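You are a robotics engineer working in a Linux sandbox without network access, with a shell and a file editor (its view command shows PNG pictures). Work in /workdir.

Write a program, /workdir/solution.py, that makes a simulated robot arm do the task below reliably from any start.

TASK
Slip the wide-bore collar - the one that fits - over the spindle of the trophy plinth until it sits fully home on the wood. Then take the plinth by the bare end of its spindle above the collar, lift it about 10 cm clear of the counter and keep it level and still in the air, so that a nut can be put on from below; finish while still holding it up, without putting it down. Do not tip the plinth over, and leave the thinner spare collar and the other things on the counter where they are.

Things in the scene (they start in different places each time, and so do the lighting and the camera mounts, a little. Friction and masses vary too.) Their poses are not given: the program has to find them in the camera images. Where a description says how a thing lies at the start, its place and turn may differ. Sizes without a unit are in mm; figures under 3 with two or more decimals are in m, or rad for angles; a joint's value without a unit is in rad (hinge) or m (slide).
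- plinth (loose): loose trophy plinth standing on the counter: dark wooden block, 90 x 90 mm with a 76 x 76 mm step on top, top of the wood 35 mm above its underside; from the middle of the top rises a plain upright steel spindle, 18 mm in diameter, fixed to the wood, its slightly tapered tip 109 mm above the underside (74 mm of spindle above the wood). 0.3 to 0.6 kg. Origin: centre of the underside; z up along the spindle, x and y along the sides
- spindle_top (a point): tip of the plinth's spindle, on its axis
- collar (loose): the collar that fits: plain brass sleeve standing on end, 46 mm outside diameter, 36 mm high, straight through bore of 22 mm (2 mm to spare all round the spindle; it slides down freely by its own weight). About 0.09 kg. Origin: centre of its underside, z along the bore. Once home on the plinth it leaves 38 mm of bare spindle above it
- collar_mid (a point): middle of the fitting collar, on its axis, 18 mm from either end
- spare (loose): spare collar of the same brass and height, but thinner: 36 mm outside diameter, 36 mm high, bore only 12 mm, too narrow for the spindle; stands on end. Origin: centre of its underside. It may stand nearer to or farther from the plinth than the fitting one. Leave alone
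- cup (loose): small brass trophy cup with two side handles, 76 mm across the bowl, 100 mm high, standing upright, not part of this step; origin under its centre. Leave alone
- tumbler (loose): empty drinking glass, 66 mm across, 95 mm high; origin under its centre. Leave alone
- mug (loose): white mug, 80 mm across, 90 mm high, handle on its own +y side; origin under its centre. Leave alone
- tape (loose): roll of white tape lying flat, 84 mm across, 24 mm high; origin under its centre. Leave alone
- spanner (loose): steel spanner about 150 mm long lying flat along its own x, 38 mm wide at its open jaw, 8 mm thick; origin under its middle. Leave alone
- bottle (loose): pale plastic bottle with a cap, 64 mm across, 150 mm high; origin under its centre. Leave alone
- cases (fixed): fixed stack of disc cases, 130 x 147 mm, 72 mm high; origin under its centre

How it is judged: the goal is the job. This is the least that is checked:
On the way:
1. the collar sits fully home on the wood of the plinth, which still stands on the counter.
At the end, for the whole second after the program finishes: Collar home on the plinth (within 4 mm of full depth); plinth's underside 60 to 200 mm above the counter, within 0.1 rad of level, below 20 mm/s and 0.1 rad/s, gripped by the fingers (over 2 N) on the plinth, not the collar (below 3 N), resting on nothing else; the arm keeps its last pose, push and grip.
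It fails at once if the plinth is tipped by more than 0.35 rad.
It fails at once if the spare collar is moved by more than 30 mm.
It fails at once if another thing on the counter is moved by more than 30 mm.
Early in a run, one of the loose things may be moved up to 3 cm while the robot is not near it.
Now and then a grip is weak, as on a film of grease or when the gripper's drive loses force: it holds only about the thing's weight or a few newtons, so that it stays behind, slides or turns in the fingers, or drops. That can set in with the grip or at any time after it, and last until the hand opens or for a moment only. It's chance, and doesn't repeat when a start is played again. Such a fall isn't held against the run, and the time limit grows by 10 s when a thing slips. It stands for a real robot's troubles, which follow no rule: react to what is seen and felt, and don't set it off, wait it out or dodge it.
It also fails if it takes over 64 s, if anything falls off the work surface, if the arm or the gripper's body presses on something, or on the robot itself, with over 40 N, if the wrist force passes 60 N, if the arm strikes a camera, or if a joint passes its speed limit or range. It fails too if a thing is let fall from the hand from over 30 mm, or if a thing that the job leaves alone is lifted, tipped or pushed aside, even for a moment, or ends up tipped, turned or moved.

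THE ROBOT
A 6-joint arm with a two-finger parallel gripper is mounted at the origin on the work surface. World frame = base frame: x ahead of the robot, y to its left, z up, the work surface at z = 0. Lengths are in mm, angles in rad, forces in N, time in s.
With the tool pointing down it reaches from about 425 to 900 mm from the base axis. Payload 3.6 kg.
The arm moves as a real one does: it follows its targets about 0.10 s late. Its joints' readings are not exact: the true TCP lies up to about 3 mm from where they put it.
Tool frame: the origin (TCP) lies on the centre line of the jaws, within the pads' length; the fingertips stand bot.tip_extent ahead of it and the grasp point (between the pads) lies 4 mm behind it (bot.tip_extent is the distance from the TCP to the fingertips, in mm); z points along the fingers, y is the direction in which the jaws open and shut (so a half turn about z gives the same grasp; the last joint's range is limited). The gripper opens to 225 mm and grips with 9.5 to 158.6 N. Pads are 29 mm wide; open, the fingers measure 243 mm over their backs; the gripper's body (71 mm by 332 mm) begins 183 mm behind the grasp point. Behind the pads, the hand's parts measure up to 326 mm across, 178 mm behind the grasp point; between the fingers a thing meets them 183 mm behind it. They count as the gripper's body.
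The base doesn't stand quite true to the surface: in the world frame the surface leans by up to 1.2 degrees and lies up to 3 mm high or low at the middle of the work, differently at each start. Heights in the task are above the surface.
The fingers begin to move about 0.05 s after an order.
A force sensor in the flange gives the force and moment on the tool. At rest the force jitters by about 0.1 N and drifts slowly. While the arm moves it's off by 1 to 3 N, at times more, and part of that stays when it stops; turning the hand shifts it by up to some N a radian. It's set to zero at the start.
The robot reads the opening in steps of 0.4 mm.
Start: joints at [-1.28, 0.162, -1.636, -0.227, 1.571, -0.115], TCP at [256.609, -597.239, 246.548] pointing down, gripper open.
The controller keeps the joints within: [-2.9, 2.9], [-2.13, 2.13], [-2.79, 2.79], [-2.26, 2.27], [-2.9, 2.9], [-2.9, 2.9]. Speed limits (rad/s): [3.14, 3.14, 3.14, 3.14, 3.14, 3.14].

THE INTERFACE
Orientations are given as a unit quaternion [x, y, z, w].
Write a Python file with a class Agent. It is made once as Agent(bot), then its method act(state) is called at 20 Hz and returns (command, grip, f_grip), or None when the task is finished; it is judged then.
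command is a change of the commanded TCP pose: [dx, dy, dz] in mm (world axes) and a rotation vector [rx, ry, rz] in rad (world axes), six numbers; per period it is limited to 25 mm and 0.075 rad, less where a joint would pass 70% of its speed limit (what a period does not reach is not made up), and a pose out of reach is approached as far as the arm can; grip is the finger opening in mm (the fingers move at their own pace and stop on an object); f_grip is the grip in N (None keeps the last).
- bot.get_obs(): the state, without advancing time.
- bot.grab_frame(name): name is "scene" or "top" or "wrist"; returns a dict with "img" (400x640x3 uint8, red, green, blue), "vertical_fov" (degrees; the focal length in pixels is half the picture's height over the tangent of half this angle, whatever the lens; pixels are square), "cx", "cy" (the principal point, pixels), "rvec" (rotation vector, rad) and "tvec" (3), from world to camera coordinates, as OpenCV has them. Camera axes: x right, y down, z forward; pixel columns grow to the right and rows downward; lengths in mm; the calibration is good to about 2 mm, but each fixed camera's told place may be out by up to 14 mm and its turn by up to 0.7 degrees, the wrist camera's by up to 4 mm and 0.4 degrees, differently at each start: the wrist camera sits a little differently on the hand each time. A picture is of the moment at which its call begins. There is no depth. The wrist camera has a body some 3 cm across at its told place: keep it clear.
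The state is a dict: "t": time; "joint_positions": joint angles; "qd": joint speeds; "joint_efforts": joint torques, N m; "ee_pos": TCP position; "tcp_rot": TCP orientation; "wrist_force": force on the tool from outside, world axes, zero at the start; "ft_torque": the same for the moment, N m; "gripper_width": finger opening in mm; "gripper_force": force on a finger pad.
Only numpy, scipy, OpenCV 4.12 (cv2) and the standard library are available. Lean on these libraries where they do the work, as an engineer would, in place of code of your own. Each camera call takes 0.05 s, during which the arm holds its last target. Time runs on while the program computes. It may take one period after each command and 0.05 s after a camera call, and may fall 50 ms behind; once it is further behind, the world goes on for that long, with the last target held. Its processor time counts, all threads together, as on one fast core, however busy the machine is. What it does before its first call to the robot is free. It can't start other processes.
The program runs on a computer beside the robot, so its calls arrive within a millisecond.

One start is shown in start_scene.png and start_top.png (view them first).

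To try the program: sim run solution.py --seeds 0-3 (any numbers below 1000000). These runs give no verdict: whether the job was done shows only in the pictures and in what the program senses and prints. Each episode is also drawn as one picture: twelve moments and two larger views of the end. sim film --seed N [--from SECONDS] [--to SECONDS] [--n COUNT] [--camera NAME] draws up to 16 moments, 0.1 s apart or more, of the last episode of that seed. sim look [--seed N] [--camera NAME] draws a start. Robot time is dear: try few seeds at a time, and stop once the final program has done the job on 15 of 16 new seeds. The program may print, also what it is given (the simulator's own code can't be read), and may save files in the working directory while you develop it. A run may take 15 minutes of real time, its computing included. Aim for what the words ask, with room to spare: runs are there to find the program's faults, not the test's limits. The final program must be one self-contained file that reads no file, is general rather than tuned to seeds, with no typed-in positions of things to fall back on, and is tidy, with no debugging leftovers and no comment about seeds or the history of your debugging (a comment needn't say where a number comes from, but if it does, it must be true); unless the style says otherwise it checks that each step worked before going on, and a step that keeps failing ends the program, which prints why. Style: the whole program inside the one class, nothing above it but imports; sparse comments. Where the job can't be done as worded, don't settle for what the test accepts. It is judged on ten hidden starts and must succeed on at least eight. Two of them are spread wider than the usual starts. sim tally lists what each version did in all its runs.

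View /workdir/start_scene.png

View /workdir/start_top.png

```bash
cd /workdir; ls -la; sim --help; sim run --help; sim look --help; sim film --help; nproc; python3 -c "import scipy,cv2,numpy;print(scipy.__version__,cv2.__version__,numpy.__version__)"
```

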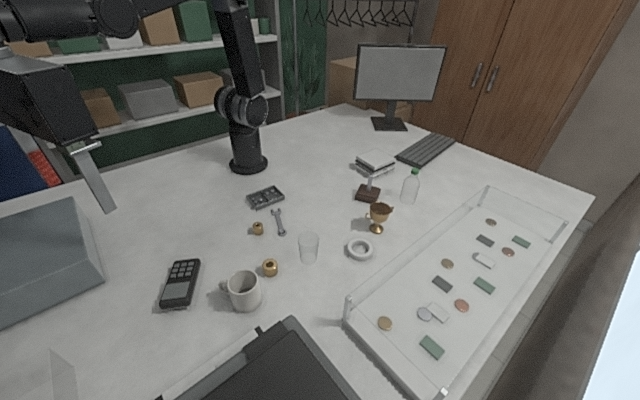

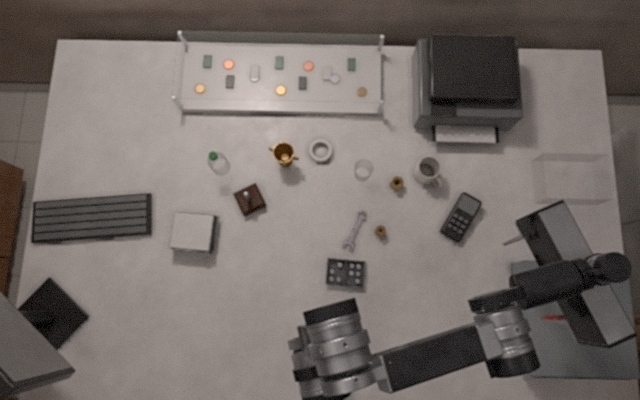

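```text
total 716
drwxr-xr-x  3 agent agent   4096 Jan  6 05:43 .
drwxr-xr-x 23 root  root    4096 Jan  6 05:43 ..
drwxr-xr-x  2 agent agent   4096 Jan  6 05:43 pics
-rw-r--r--  1 agent agent 367154 Jan  1  1970 start_scene.png
-rw-r--r--  1 agent agent 351289 Jan  1  1970 start_top.png
usage: sim [-h] {run,look,film,tally} ...

positional arguments:
  {run,look,film,tally}

options:
  -h, --help            show this help message and exit
usage: sim run [-h] [--seeds SEEDS] [--film] program

positional arguments:
  program

options:
  -h, --help     show this help message and exit
  --seeds SEEDS
  --film
usage: sim look [-h] [--seed SEED] [--camera CAMERA]

options:
  -h, --help       show this help message and exit
  --seed SEED
  --camera CAMERA
usage: sim film [-h] [--seed SEED] [--from START] [--to STOP] [--n N]
                [--camera CAMERA]

options:
  -h, --help       show this help message and exit
  --seed SEED
  --from START
  --to STOP
  --n N
  --camera CAMERA
4
1.16.1 4.12.0 2.3.5
```

```bash
cd /workdir; for s in 1 2 3 4 5 6; do sim look --seed $s --camera top; done; sim look --seed 1 --camera wrist; sim look --seed 1; ls pics; sim tally
```

```text
picture: /workdir/pics/look_1.png
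picture: /workdir/pics/look_2.png
picture: /workdir/pics/look_3.png
picture: /workdir/pics/look_4.png
picture: /workdir/pics/look_5.png
picture: /workdir/pics/look_6.png
picture: /workdir/pics/look_7.png
picture: /workdir/pics/look_8.png
look_1.png
look_2.png
look_3.png
look_4.png
look_5.png
look_6.png
look_7.png
look_8.png
no runs yet
```

```bash
cd /workdir; python3 -c "
import cv2,numpy as np
I=[cv2.imread(f'pics/look_{i}.png') for i in range(1,9)]
print([i.shape for i in I])
cv2.imwrite('m.png',np.vstack([np.hstack(I[k:k+2]) for k in (0,2,4,6)]))"
```

View /workdir/m.png

```text
[(400, 640, 3), (400, 640, 3), (400, 640, 3), (400, 640, 3), (400, 640, 3), (400, 640, 3), (400, 640, 3), (400, 640, 3)]
```

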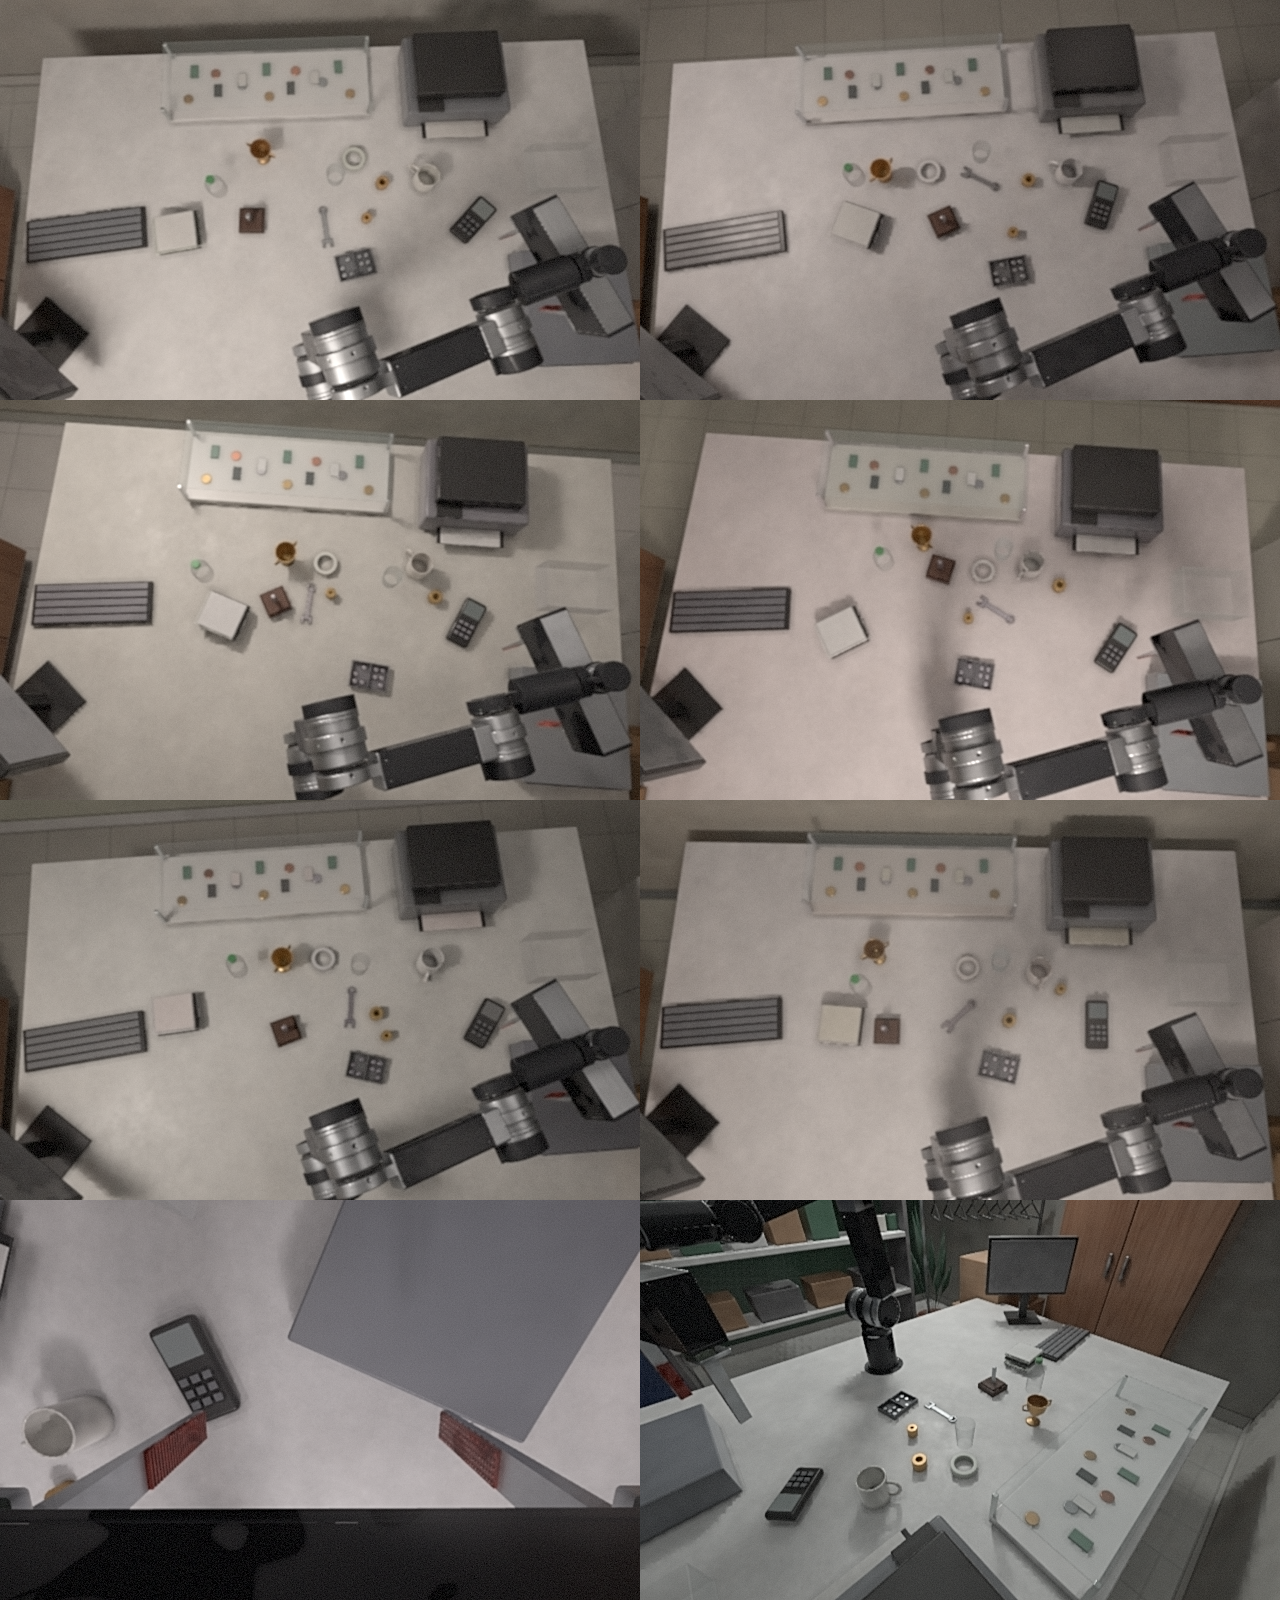

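```bash
cd /workdir; mkdir -p d; cat > probe.py <<'E'
import numpy as np, cv2, pickle
from scipy.spatial.transform import Rotation as R
class Agent:
    def __init__(s,bot):
        s.bot=bot; s.g=s.run(); s.log=[]
        print(bot.tip_extent,[a for a in dir(bot) if a[0]!='_'])
    def act(s,st):
        s.st=st
        return next(s.g,None)
    def snap(s,n):
        st=s.bot.get_obs(); f=s.bot.grab_frame(n); s.log.append((n,st,f))
        Rc=R.from_rotvec(np.ravel(f['rvec'])).as_matrix(); C=-Rc.T@np.ravel(f['tvec'])
        print(n,st['t'],f['vertical_fov'],f['cx'],f['cy'],C.round(1),Rc.round(3).tolist(),list(f))
        if n=='wrist':
            Rt=R.from_quat(st['tcp_rot']).as_matrix()
            print('  intool',Rt.T@(C-st['ee_pos']),(Rt.T@Rc.T).round(4).tolist(), st['ee_pos'],st['joint_positions'],st['gripper_width'])
    def go(s,p,Rt,w):
        p=np.array(p,float); d=p-s.p; r=(Rt*s.R.inv()).as_rotvec()
        n=int(max(np.linalg.norm(d)/12,np.linalg.norm(r)/.04,8)); u=np.linspace(0,1,n+1); u=np.diff(u*u*(3-2*u))
        for k in u: yield np.r_[d*k,r*k],w,30
        s.p=p;s.R=Rt
        for k in range(10):
            yield np.zeros(6),w,30
            print('   ',round(s.st['t'],2),(s.st['ee_pos']-p).round(2),np.round(s.st['wrist_force'],2),s.st['gripper_width'])
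    def run(s):
        print(s.st)
        s.p=np.array(s.st['ee_pos']);s.R=R.from_quat(s.st['tcp_rot']);print(s.R.as_matrix())
        for n in('top','scene','wrist'): s.snap(n)
        R0=s.R
        for p,a,w in[((520,-200,230),1.165,225),((560,200,230),1.165,100),((560,200,180),1.165,46),((560,200,180),1.165,18),((560,200,180),1.165,0)]:
            yield from s.go(p,R.from_rotvec([0,0,a])*R0,w)
            s.snap('wrist')
        s.snap('scene');s.snap('top')
        pickle.dump(s.log,open('d/probe.pk','wb'))
E
sim run probe.py --seeds 1
```

```text
seed 1: ran (9.1 s)
  peaks (forces smoothed over 0.04 s; joint_speed as a share of its limit): {'wrist_N': 4.9, 'joint_speed': 0.22}
  printed:
    8.0 ['IKError', 'get_obs', 'grab_frame', 'tip_extent']
    {'t': 0.0, 'joint_positions': array([-1.28030818,  0.16184386, -1.63629267, -0.22642766,  1.57079248,
           -0.11529764]), 'qd': array([ 1.36590952e-06,  2.11358093e-04, -6.18885041e-04, -7.40181588e-04,
            1.10749459e-03,  1.04451016e-03]), 'joint_efforts': array([ 8.32640896e-01, -5.95319938e+01,  4.59513082e+01, -1.10910818e+01,
            8.15788159e-02,  1.00439930e-02]), 'ee_pos': array([ 256.51662061, -596.95947891,  246.03403406]), 'tcp_rot': array([ 8.35086992e-01, -5.50117722e-01, -3.50859076e-04, -2.91696794e-04]), 'wrist_force': array([0., 0., 0.]), 'ft_torque': array([0.00566588, 0.00377703, 0.00213496]), 'gripper_force': 0.0, 'gripper_width': 224.774}
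    [[ 3.94740737e-01 -9.18792512e-01 -2.65060547e-04]
     [-9.18792103e-01 -3.94740813e-01  8.73211988e-04]
     [-9.06930852e-04 -1.01156806e-04 -9.99999584e-01]]
    top 0.0 45.627459793945434 320.1685855174218 197.60395528234994 [ 192.7    6.5 1666.4] [[-0.034, -0.999, -0.013], [-0.978, 0.036, -0.205], [0.205, 0.006, -0.979]] ['img', 'vertical_fov', 'cx', 'cy', 'rvec', 'tvec']
    scene 0.05 71.49185597206868 319.25292302732436 200.97250826175423 [1089.5 -509.3  686. ] [[0.677, 0.736, -0.001], [0.457, -0.422, -0.783], [-0.577, 0.53, -0.622]] ['img', 'vertical_fov', 'cx', 'cy', 'rvec', 'tvec']
    wrist 0.1 64.8794022025138 322.2430324415409 197.7092004230374 [ 292.7 -676.3  532.6] [[-0.919, -0.395, -0.001], [-0.386, 0.897, 0.216], [-0.084, 0.199, -0.976]] ['img', 'vertical_fov', 'cx', 'cy', 'rvec', 'tvec']
      intool [  86.94926004   -1.93187717 -286.61898367] [[0.0004, -0.9766, -0.2151], [1.0, 0.0006, -0.001], [0.0011, -0.2151, 0.9766]] [ 256.51503681 -596.96134118  246.03892141] [-1.28030955  0.16183907 -1.63628876 -0.22642576  1.57078941 -0.11529956] 224.774
        2.15 [-2.55 -0.3   0.46] [ 2.59  6.74 -0.05] 224.774
        2.2 [-1.57  0.27  0.45] [ 2.34  5.4  -0.31] 224.774
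        2.25 [-1.07  0.29  0.42] [2.11 5.   0.04] 224.774
        2.3 [-0.77  0.15  0.4 ] [1.95 4.95 0.04] 224.774
        2.35 [-0.56  0.03  0.39] [1.68 4.9  0.08] 224.774
        2.4 [-0.41 -0.05  0.38] [1.43 4.89 0.35] 224.774
        2.45 [-0.29 -0.12  0.38] [1.55 5.06 0.14] 224.774
        2.5 [-0.2  -0.17  0.38] [1.52 5.04 0.1 ] 224.774
        2.55 [-0.13 -0.21  0.39] [1.42 5.07 0.03] 224.774
        2.6 [-0.08 -0.23  0.41] [ 1.4   5.01 -0.21] 224.774
    wrist 2.6 64.8794022025138 322.2430324415409 197.7092004230374 [ 606.9 -198.3  517. ] [[0.0, -1.0, -0.001], [-0.977, -0.001, 0.215], [-0.215, 0.001, -0.977]] ['img', 'vertical_fov', 'cx', 'cy', 'rvec', 'tvec']
      intool [  86.94815486   -1.929244   -286.6155981 ] [[0.0004, -0.9766, -0.2151], [1.0, 0.0006, -0.001], [0.0011, -0.2151, 0.9766]] [ 519.92223829 -200.23021206  230.40741881] [-0.5022523  -0.04393302 -1.90517132 -0.29031591  1.57079408 -0.50218042] 224.774
        4.35 [-0.8  -1.8   0.71] [1.73 6.88 0.52] 99.858
        4.4 [-0.42 -0.63  0.73] [1.6  5.62 0.43] 99.858
        4.45 [-0.16 -0.3   0.74] [1.48 4.66 0.09] 99.858
        4.5 [ 0.01 -0.25  0.75] [1.8  4.56 0.46] 99.858
        4.55 [ 0.12 -0.23  0.75] [1.69 4.56 0.02] 99.858
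        4.6 [ 0.19 -0.21  0.75] [ 1.81  4.39 -0.06] 99.858
        4.65 [ 0.24 -0.21  0.74] [1.6  4.11 0.23] 99.858
        4.7 [ 0.28 -0.19  0.73] [1.32 4.29 0.  ] 99.858
        4.75 [ 0.31 -0.19  0.73] [1.66 4.72 0.11] 99.858
        4.8 [ 0.33 -0.18  0.72] [1.75 4.76 0.18] 99.858
    wrist 4.8 64.8794022025138 322.2430324415409 197.7092004230374 [647.  201.7 517.4] [[0.001, -1.0, -0.001], [-0.977, -0.001, 0.214], [-0.214, 0.001, -0.977]] ['img', 'vertical_fov', 'cx', 'cy', 'rvec', 'tvec']
      intool [  86.94988776   -1.93274809 -286.62117251] [[0.0004, -0.9766, -0.2151], [1.0, 0.0006, -0.001], [0.0011, -0.2151, 0.9766]] [560.33373992 199.81534308 230.7205476 ] [ 0.21648916  0.04376448 -1.81732759 -0.29125526  1.57079719  0.21624865] 99.858
        5.3 [3.06 0.41 7.11] [ 1.61  4.7  -2.19] 51.986
        5.35 [2.66 0.32 4.44] [ 1.67  4.28 -1.46] 47.872
        5.4 [2.37 0.26 3.37] [ 1.76  4.46 -0.13] 46.75
        5.45 [2.15 0.22 2.91] [1.83 4.59 0.6 ] 46.376
        5.5 [1.84 0.14 2.49] [1.84 4.45 0.66] 46.002
        5.55 [1.48 0.08 2.07] [2.05 4.79 0.68] 46.002
        5.6 [1.16 0.   1.7 ] [1.5  5.13 0.38] 46.002
        5.65 [ 0.9  -0.06  1.41] [1.6  4.89 0.14] 46.002
        5.7 [ 0.7  -0.1   1.18] [1.74 4.83 0.35] 46.002
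        5.75 [ 0.54 -0.13  1.  ] [1.88 5.2  0.5 ] 46.002
    wrist 5.75 64.8794022025138 322.2430324415409 197.7092004230374 [647.2 201.7 467.7] [[0.001, -1.0, -0.001], [-0.977, -0.001, 0.214], [-0.214, 0.001, -0.977]] ['img', 'vertical_fov', 'cx', 'cy', 'rvec', 'tvec']
      intool [  86.94899462   -1.93112359 -286.62472173] [[0.0004, -0.9766, -0.2151], [1.0, 0.0006, -0.001], [0.0011, -0.2151, 0.9766]] [560.54151053 199.86541811 181.00292729] [ 0.21648937  0.08764348 -1.92420506 -0.4419323   1.57080813  0.21636641] 46.002
        6.25 [ 0.1  -0.23  0.5 ] [1.62 5.05 0.71] 17.951999999999998
        6.3 [ 0.09 -0.23  0.49] [1.69 4.8  0.54] 17.951999999999998
        6.35 [ 0.09 -0.23  0.49] [1.58 4.71 0.37] 17.951999999999998
        6.4 [ 0.08 -0.23  0.49] [1.54 4.8  0.68] 17.951999999999998
        6.45 [ 0.08 -0.24  0.48] [1.57 4.8  0.57] 17.951999999999998
        6.5 [ 0.08 -0.24  0.47] [1.51 4.86 0.67] 17.951999999999998
        6.55 [ 0.08 -0.24  0.48] [1.71 4.93 0.56] 17.951999999999998
        6.6 [ 0.08 -0.24  0.47] [1.73 5.06 0.52] 17.951999999999998
        6.65 [ 0.08 -0.24  0.48] [1.5  5.03 0.57] 17.951999999999998
        6.7 [ 0.07 -0.24  0.47] [1.56 4.86 0.54] 17.951999999999998
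    wrist 6.7 64.8794022025138 322.2430324415409 197.7092004230374 [647.  201.7 467.1] [[0.001, -1.0, -0.001], [-0.977, -0.001, 0.215], [-0.215, 0.001, -0.977]] ['img', 'vertical_fov', 'cx', 'cy', 'rvec', 'tvec']
      intool [  86.94915954   -1.93159437 -286.62205536] [[0.0004, -0.9766, -0.2151], [1.0, 0.0006, -0.001], [0.0011, -0.2151, 0.9766]] [560.07389778 199.75974856 180.4729541 ] [ 0.21649075  0.08764066 -1.92524695 -0.44211513  1.57079872  0.21637215] 17.951999999999998
        7.2 [ 0.07 -0.24  0.47] [1.5  4.72 0.68] 0.374
        7.25 [ 0.07 -0.24  0.47] [1.43 4.91 0.65] 0.374
        7.3 [ 0.08 -0.24  0.48] [1.49 4.86 0.41] 0.374
        7.35 [ 0.07 -0.24  0.47] [1.48 4.67 0.51] 0.374
        7.4 [ 0.07 -0.24  0.47] [1.8  4.9  0.58] 0.374
        7.45 [ 0.07 -0.24  0.47] [1.76 4.82 0.57] 0.374
        7.5 [ 0.07 -0.24  0.47] [1.54 5.05 0.78] 0.374
        7.55 [ 0.08 -0.24  0.48] [1.65 4.87 0.56] 0.374
        7.6 [ 0.07 -0.24  0.47] [1.69 4.97 0.71] 0.374
        7.65 [ 0.07 -0.24  0.47] [1.63 4.85 0.58] 0.374
    wrist 7.65 64.8794022025138 322.2430324415409 197.7092004230374 [647.  201.7 467.1] [[0.001, -1.0, -0.001], [-0.977, -0.001, 0.215], [-0.215, 0.001, -0.977]] ['img', 'vertical_fov', 'cx', 'cy', 'rvec', 'tvec']
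      intool [  86.95092217   -1.92782035 -286.61913465] [[0.0004, -0.9766, -0.2151], [1.0, 0.0006, -0.001], [0.0011, -0.2151, 0.9766]] [560.07283839 199.76469642 180.47432644] [ 0.21649651  0.08763733 -1.92525003 -0.44211975  1.57080309  0.21637445] 0.374
    scene 7.7 71.49185597206868 319.25292302732436 200.97250826175423 [1089.5 -509.3  686. ] [[0.677, 0.736, -0.001], [0.457, -0.422, -0.783], [-0.577, 0.53, -0.622]] ['img', 'vertical_fov', 'cx', 'cy', 'rvec', 'tvec']
    top 7.75 45.627459793945434 320.1685855174218 197.60395528234994 [ 192.7    6.5 1666.4] [[-0.034, -0.999, -0.013], [-0.978, 0.036, -0.205], [0.205, 0.006, -0.979]] ['img', 'vertical_fov', 'cx', 'cy', 'rvec', 'tvec']
seed 1 drawn, picture: /workdir/pics/film_1_1.png
1 run
```

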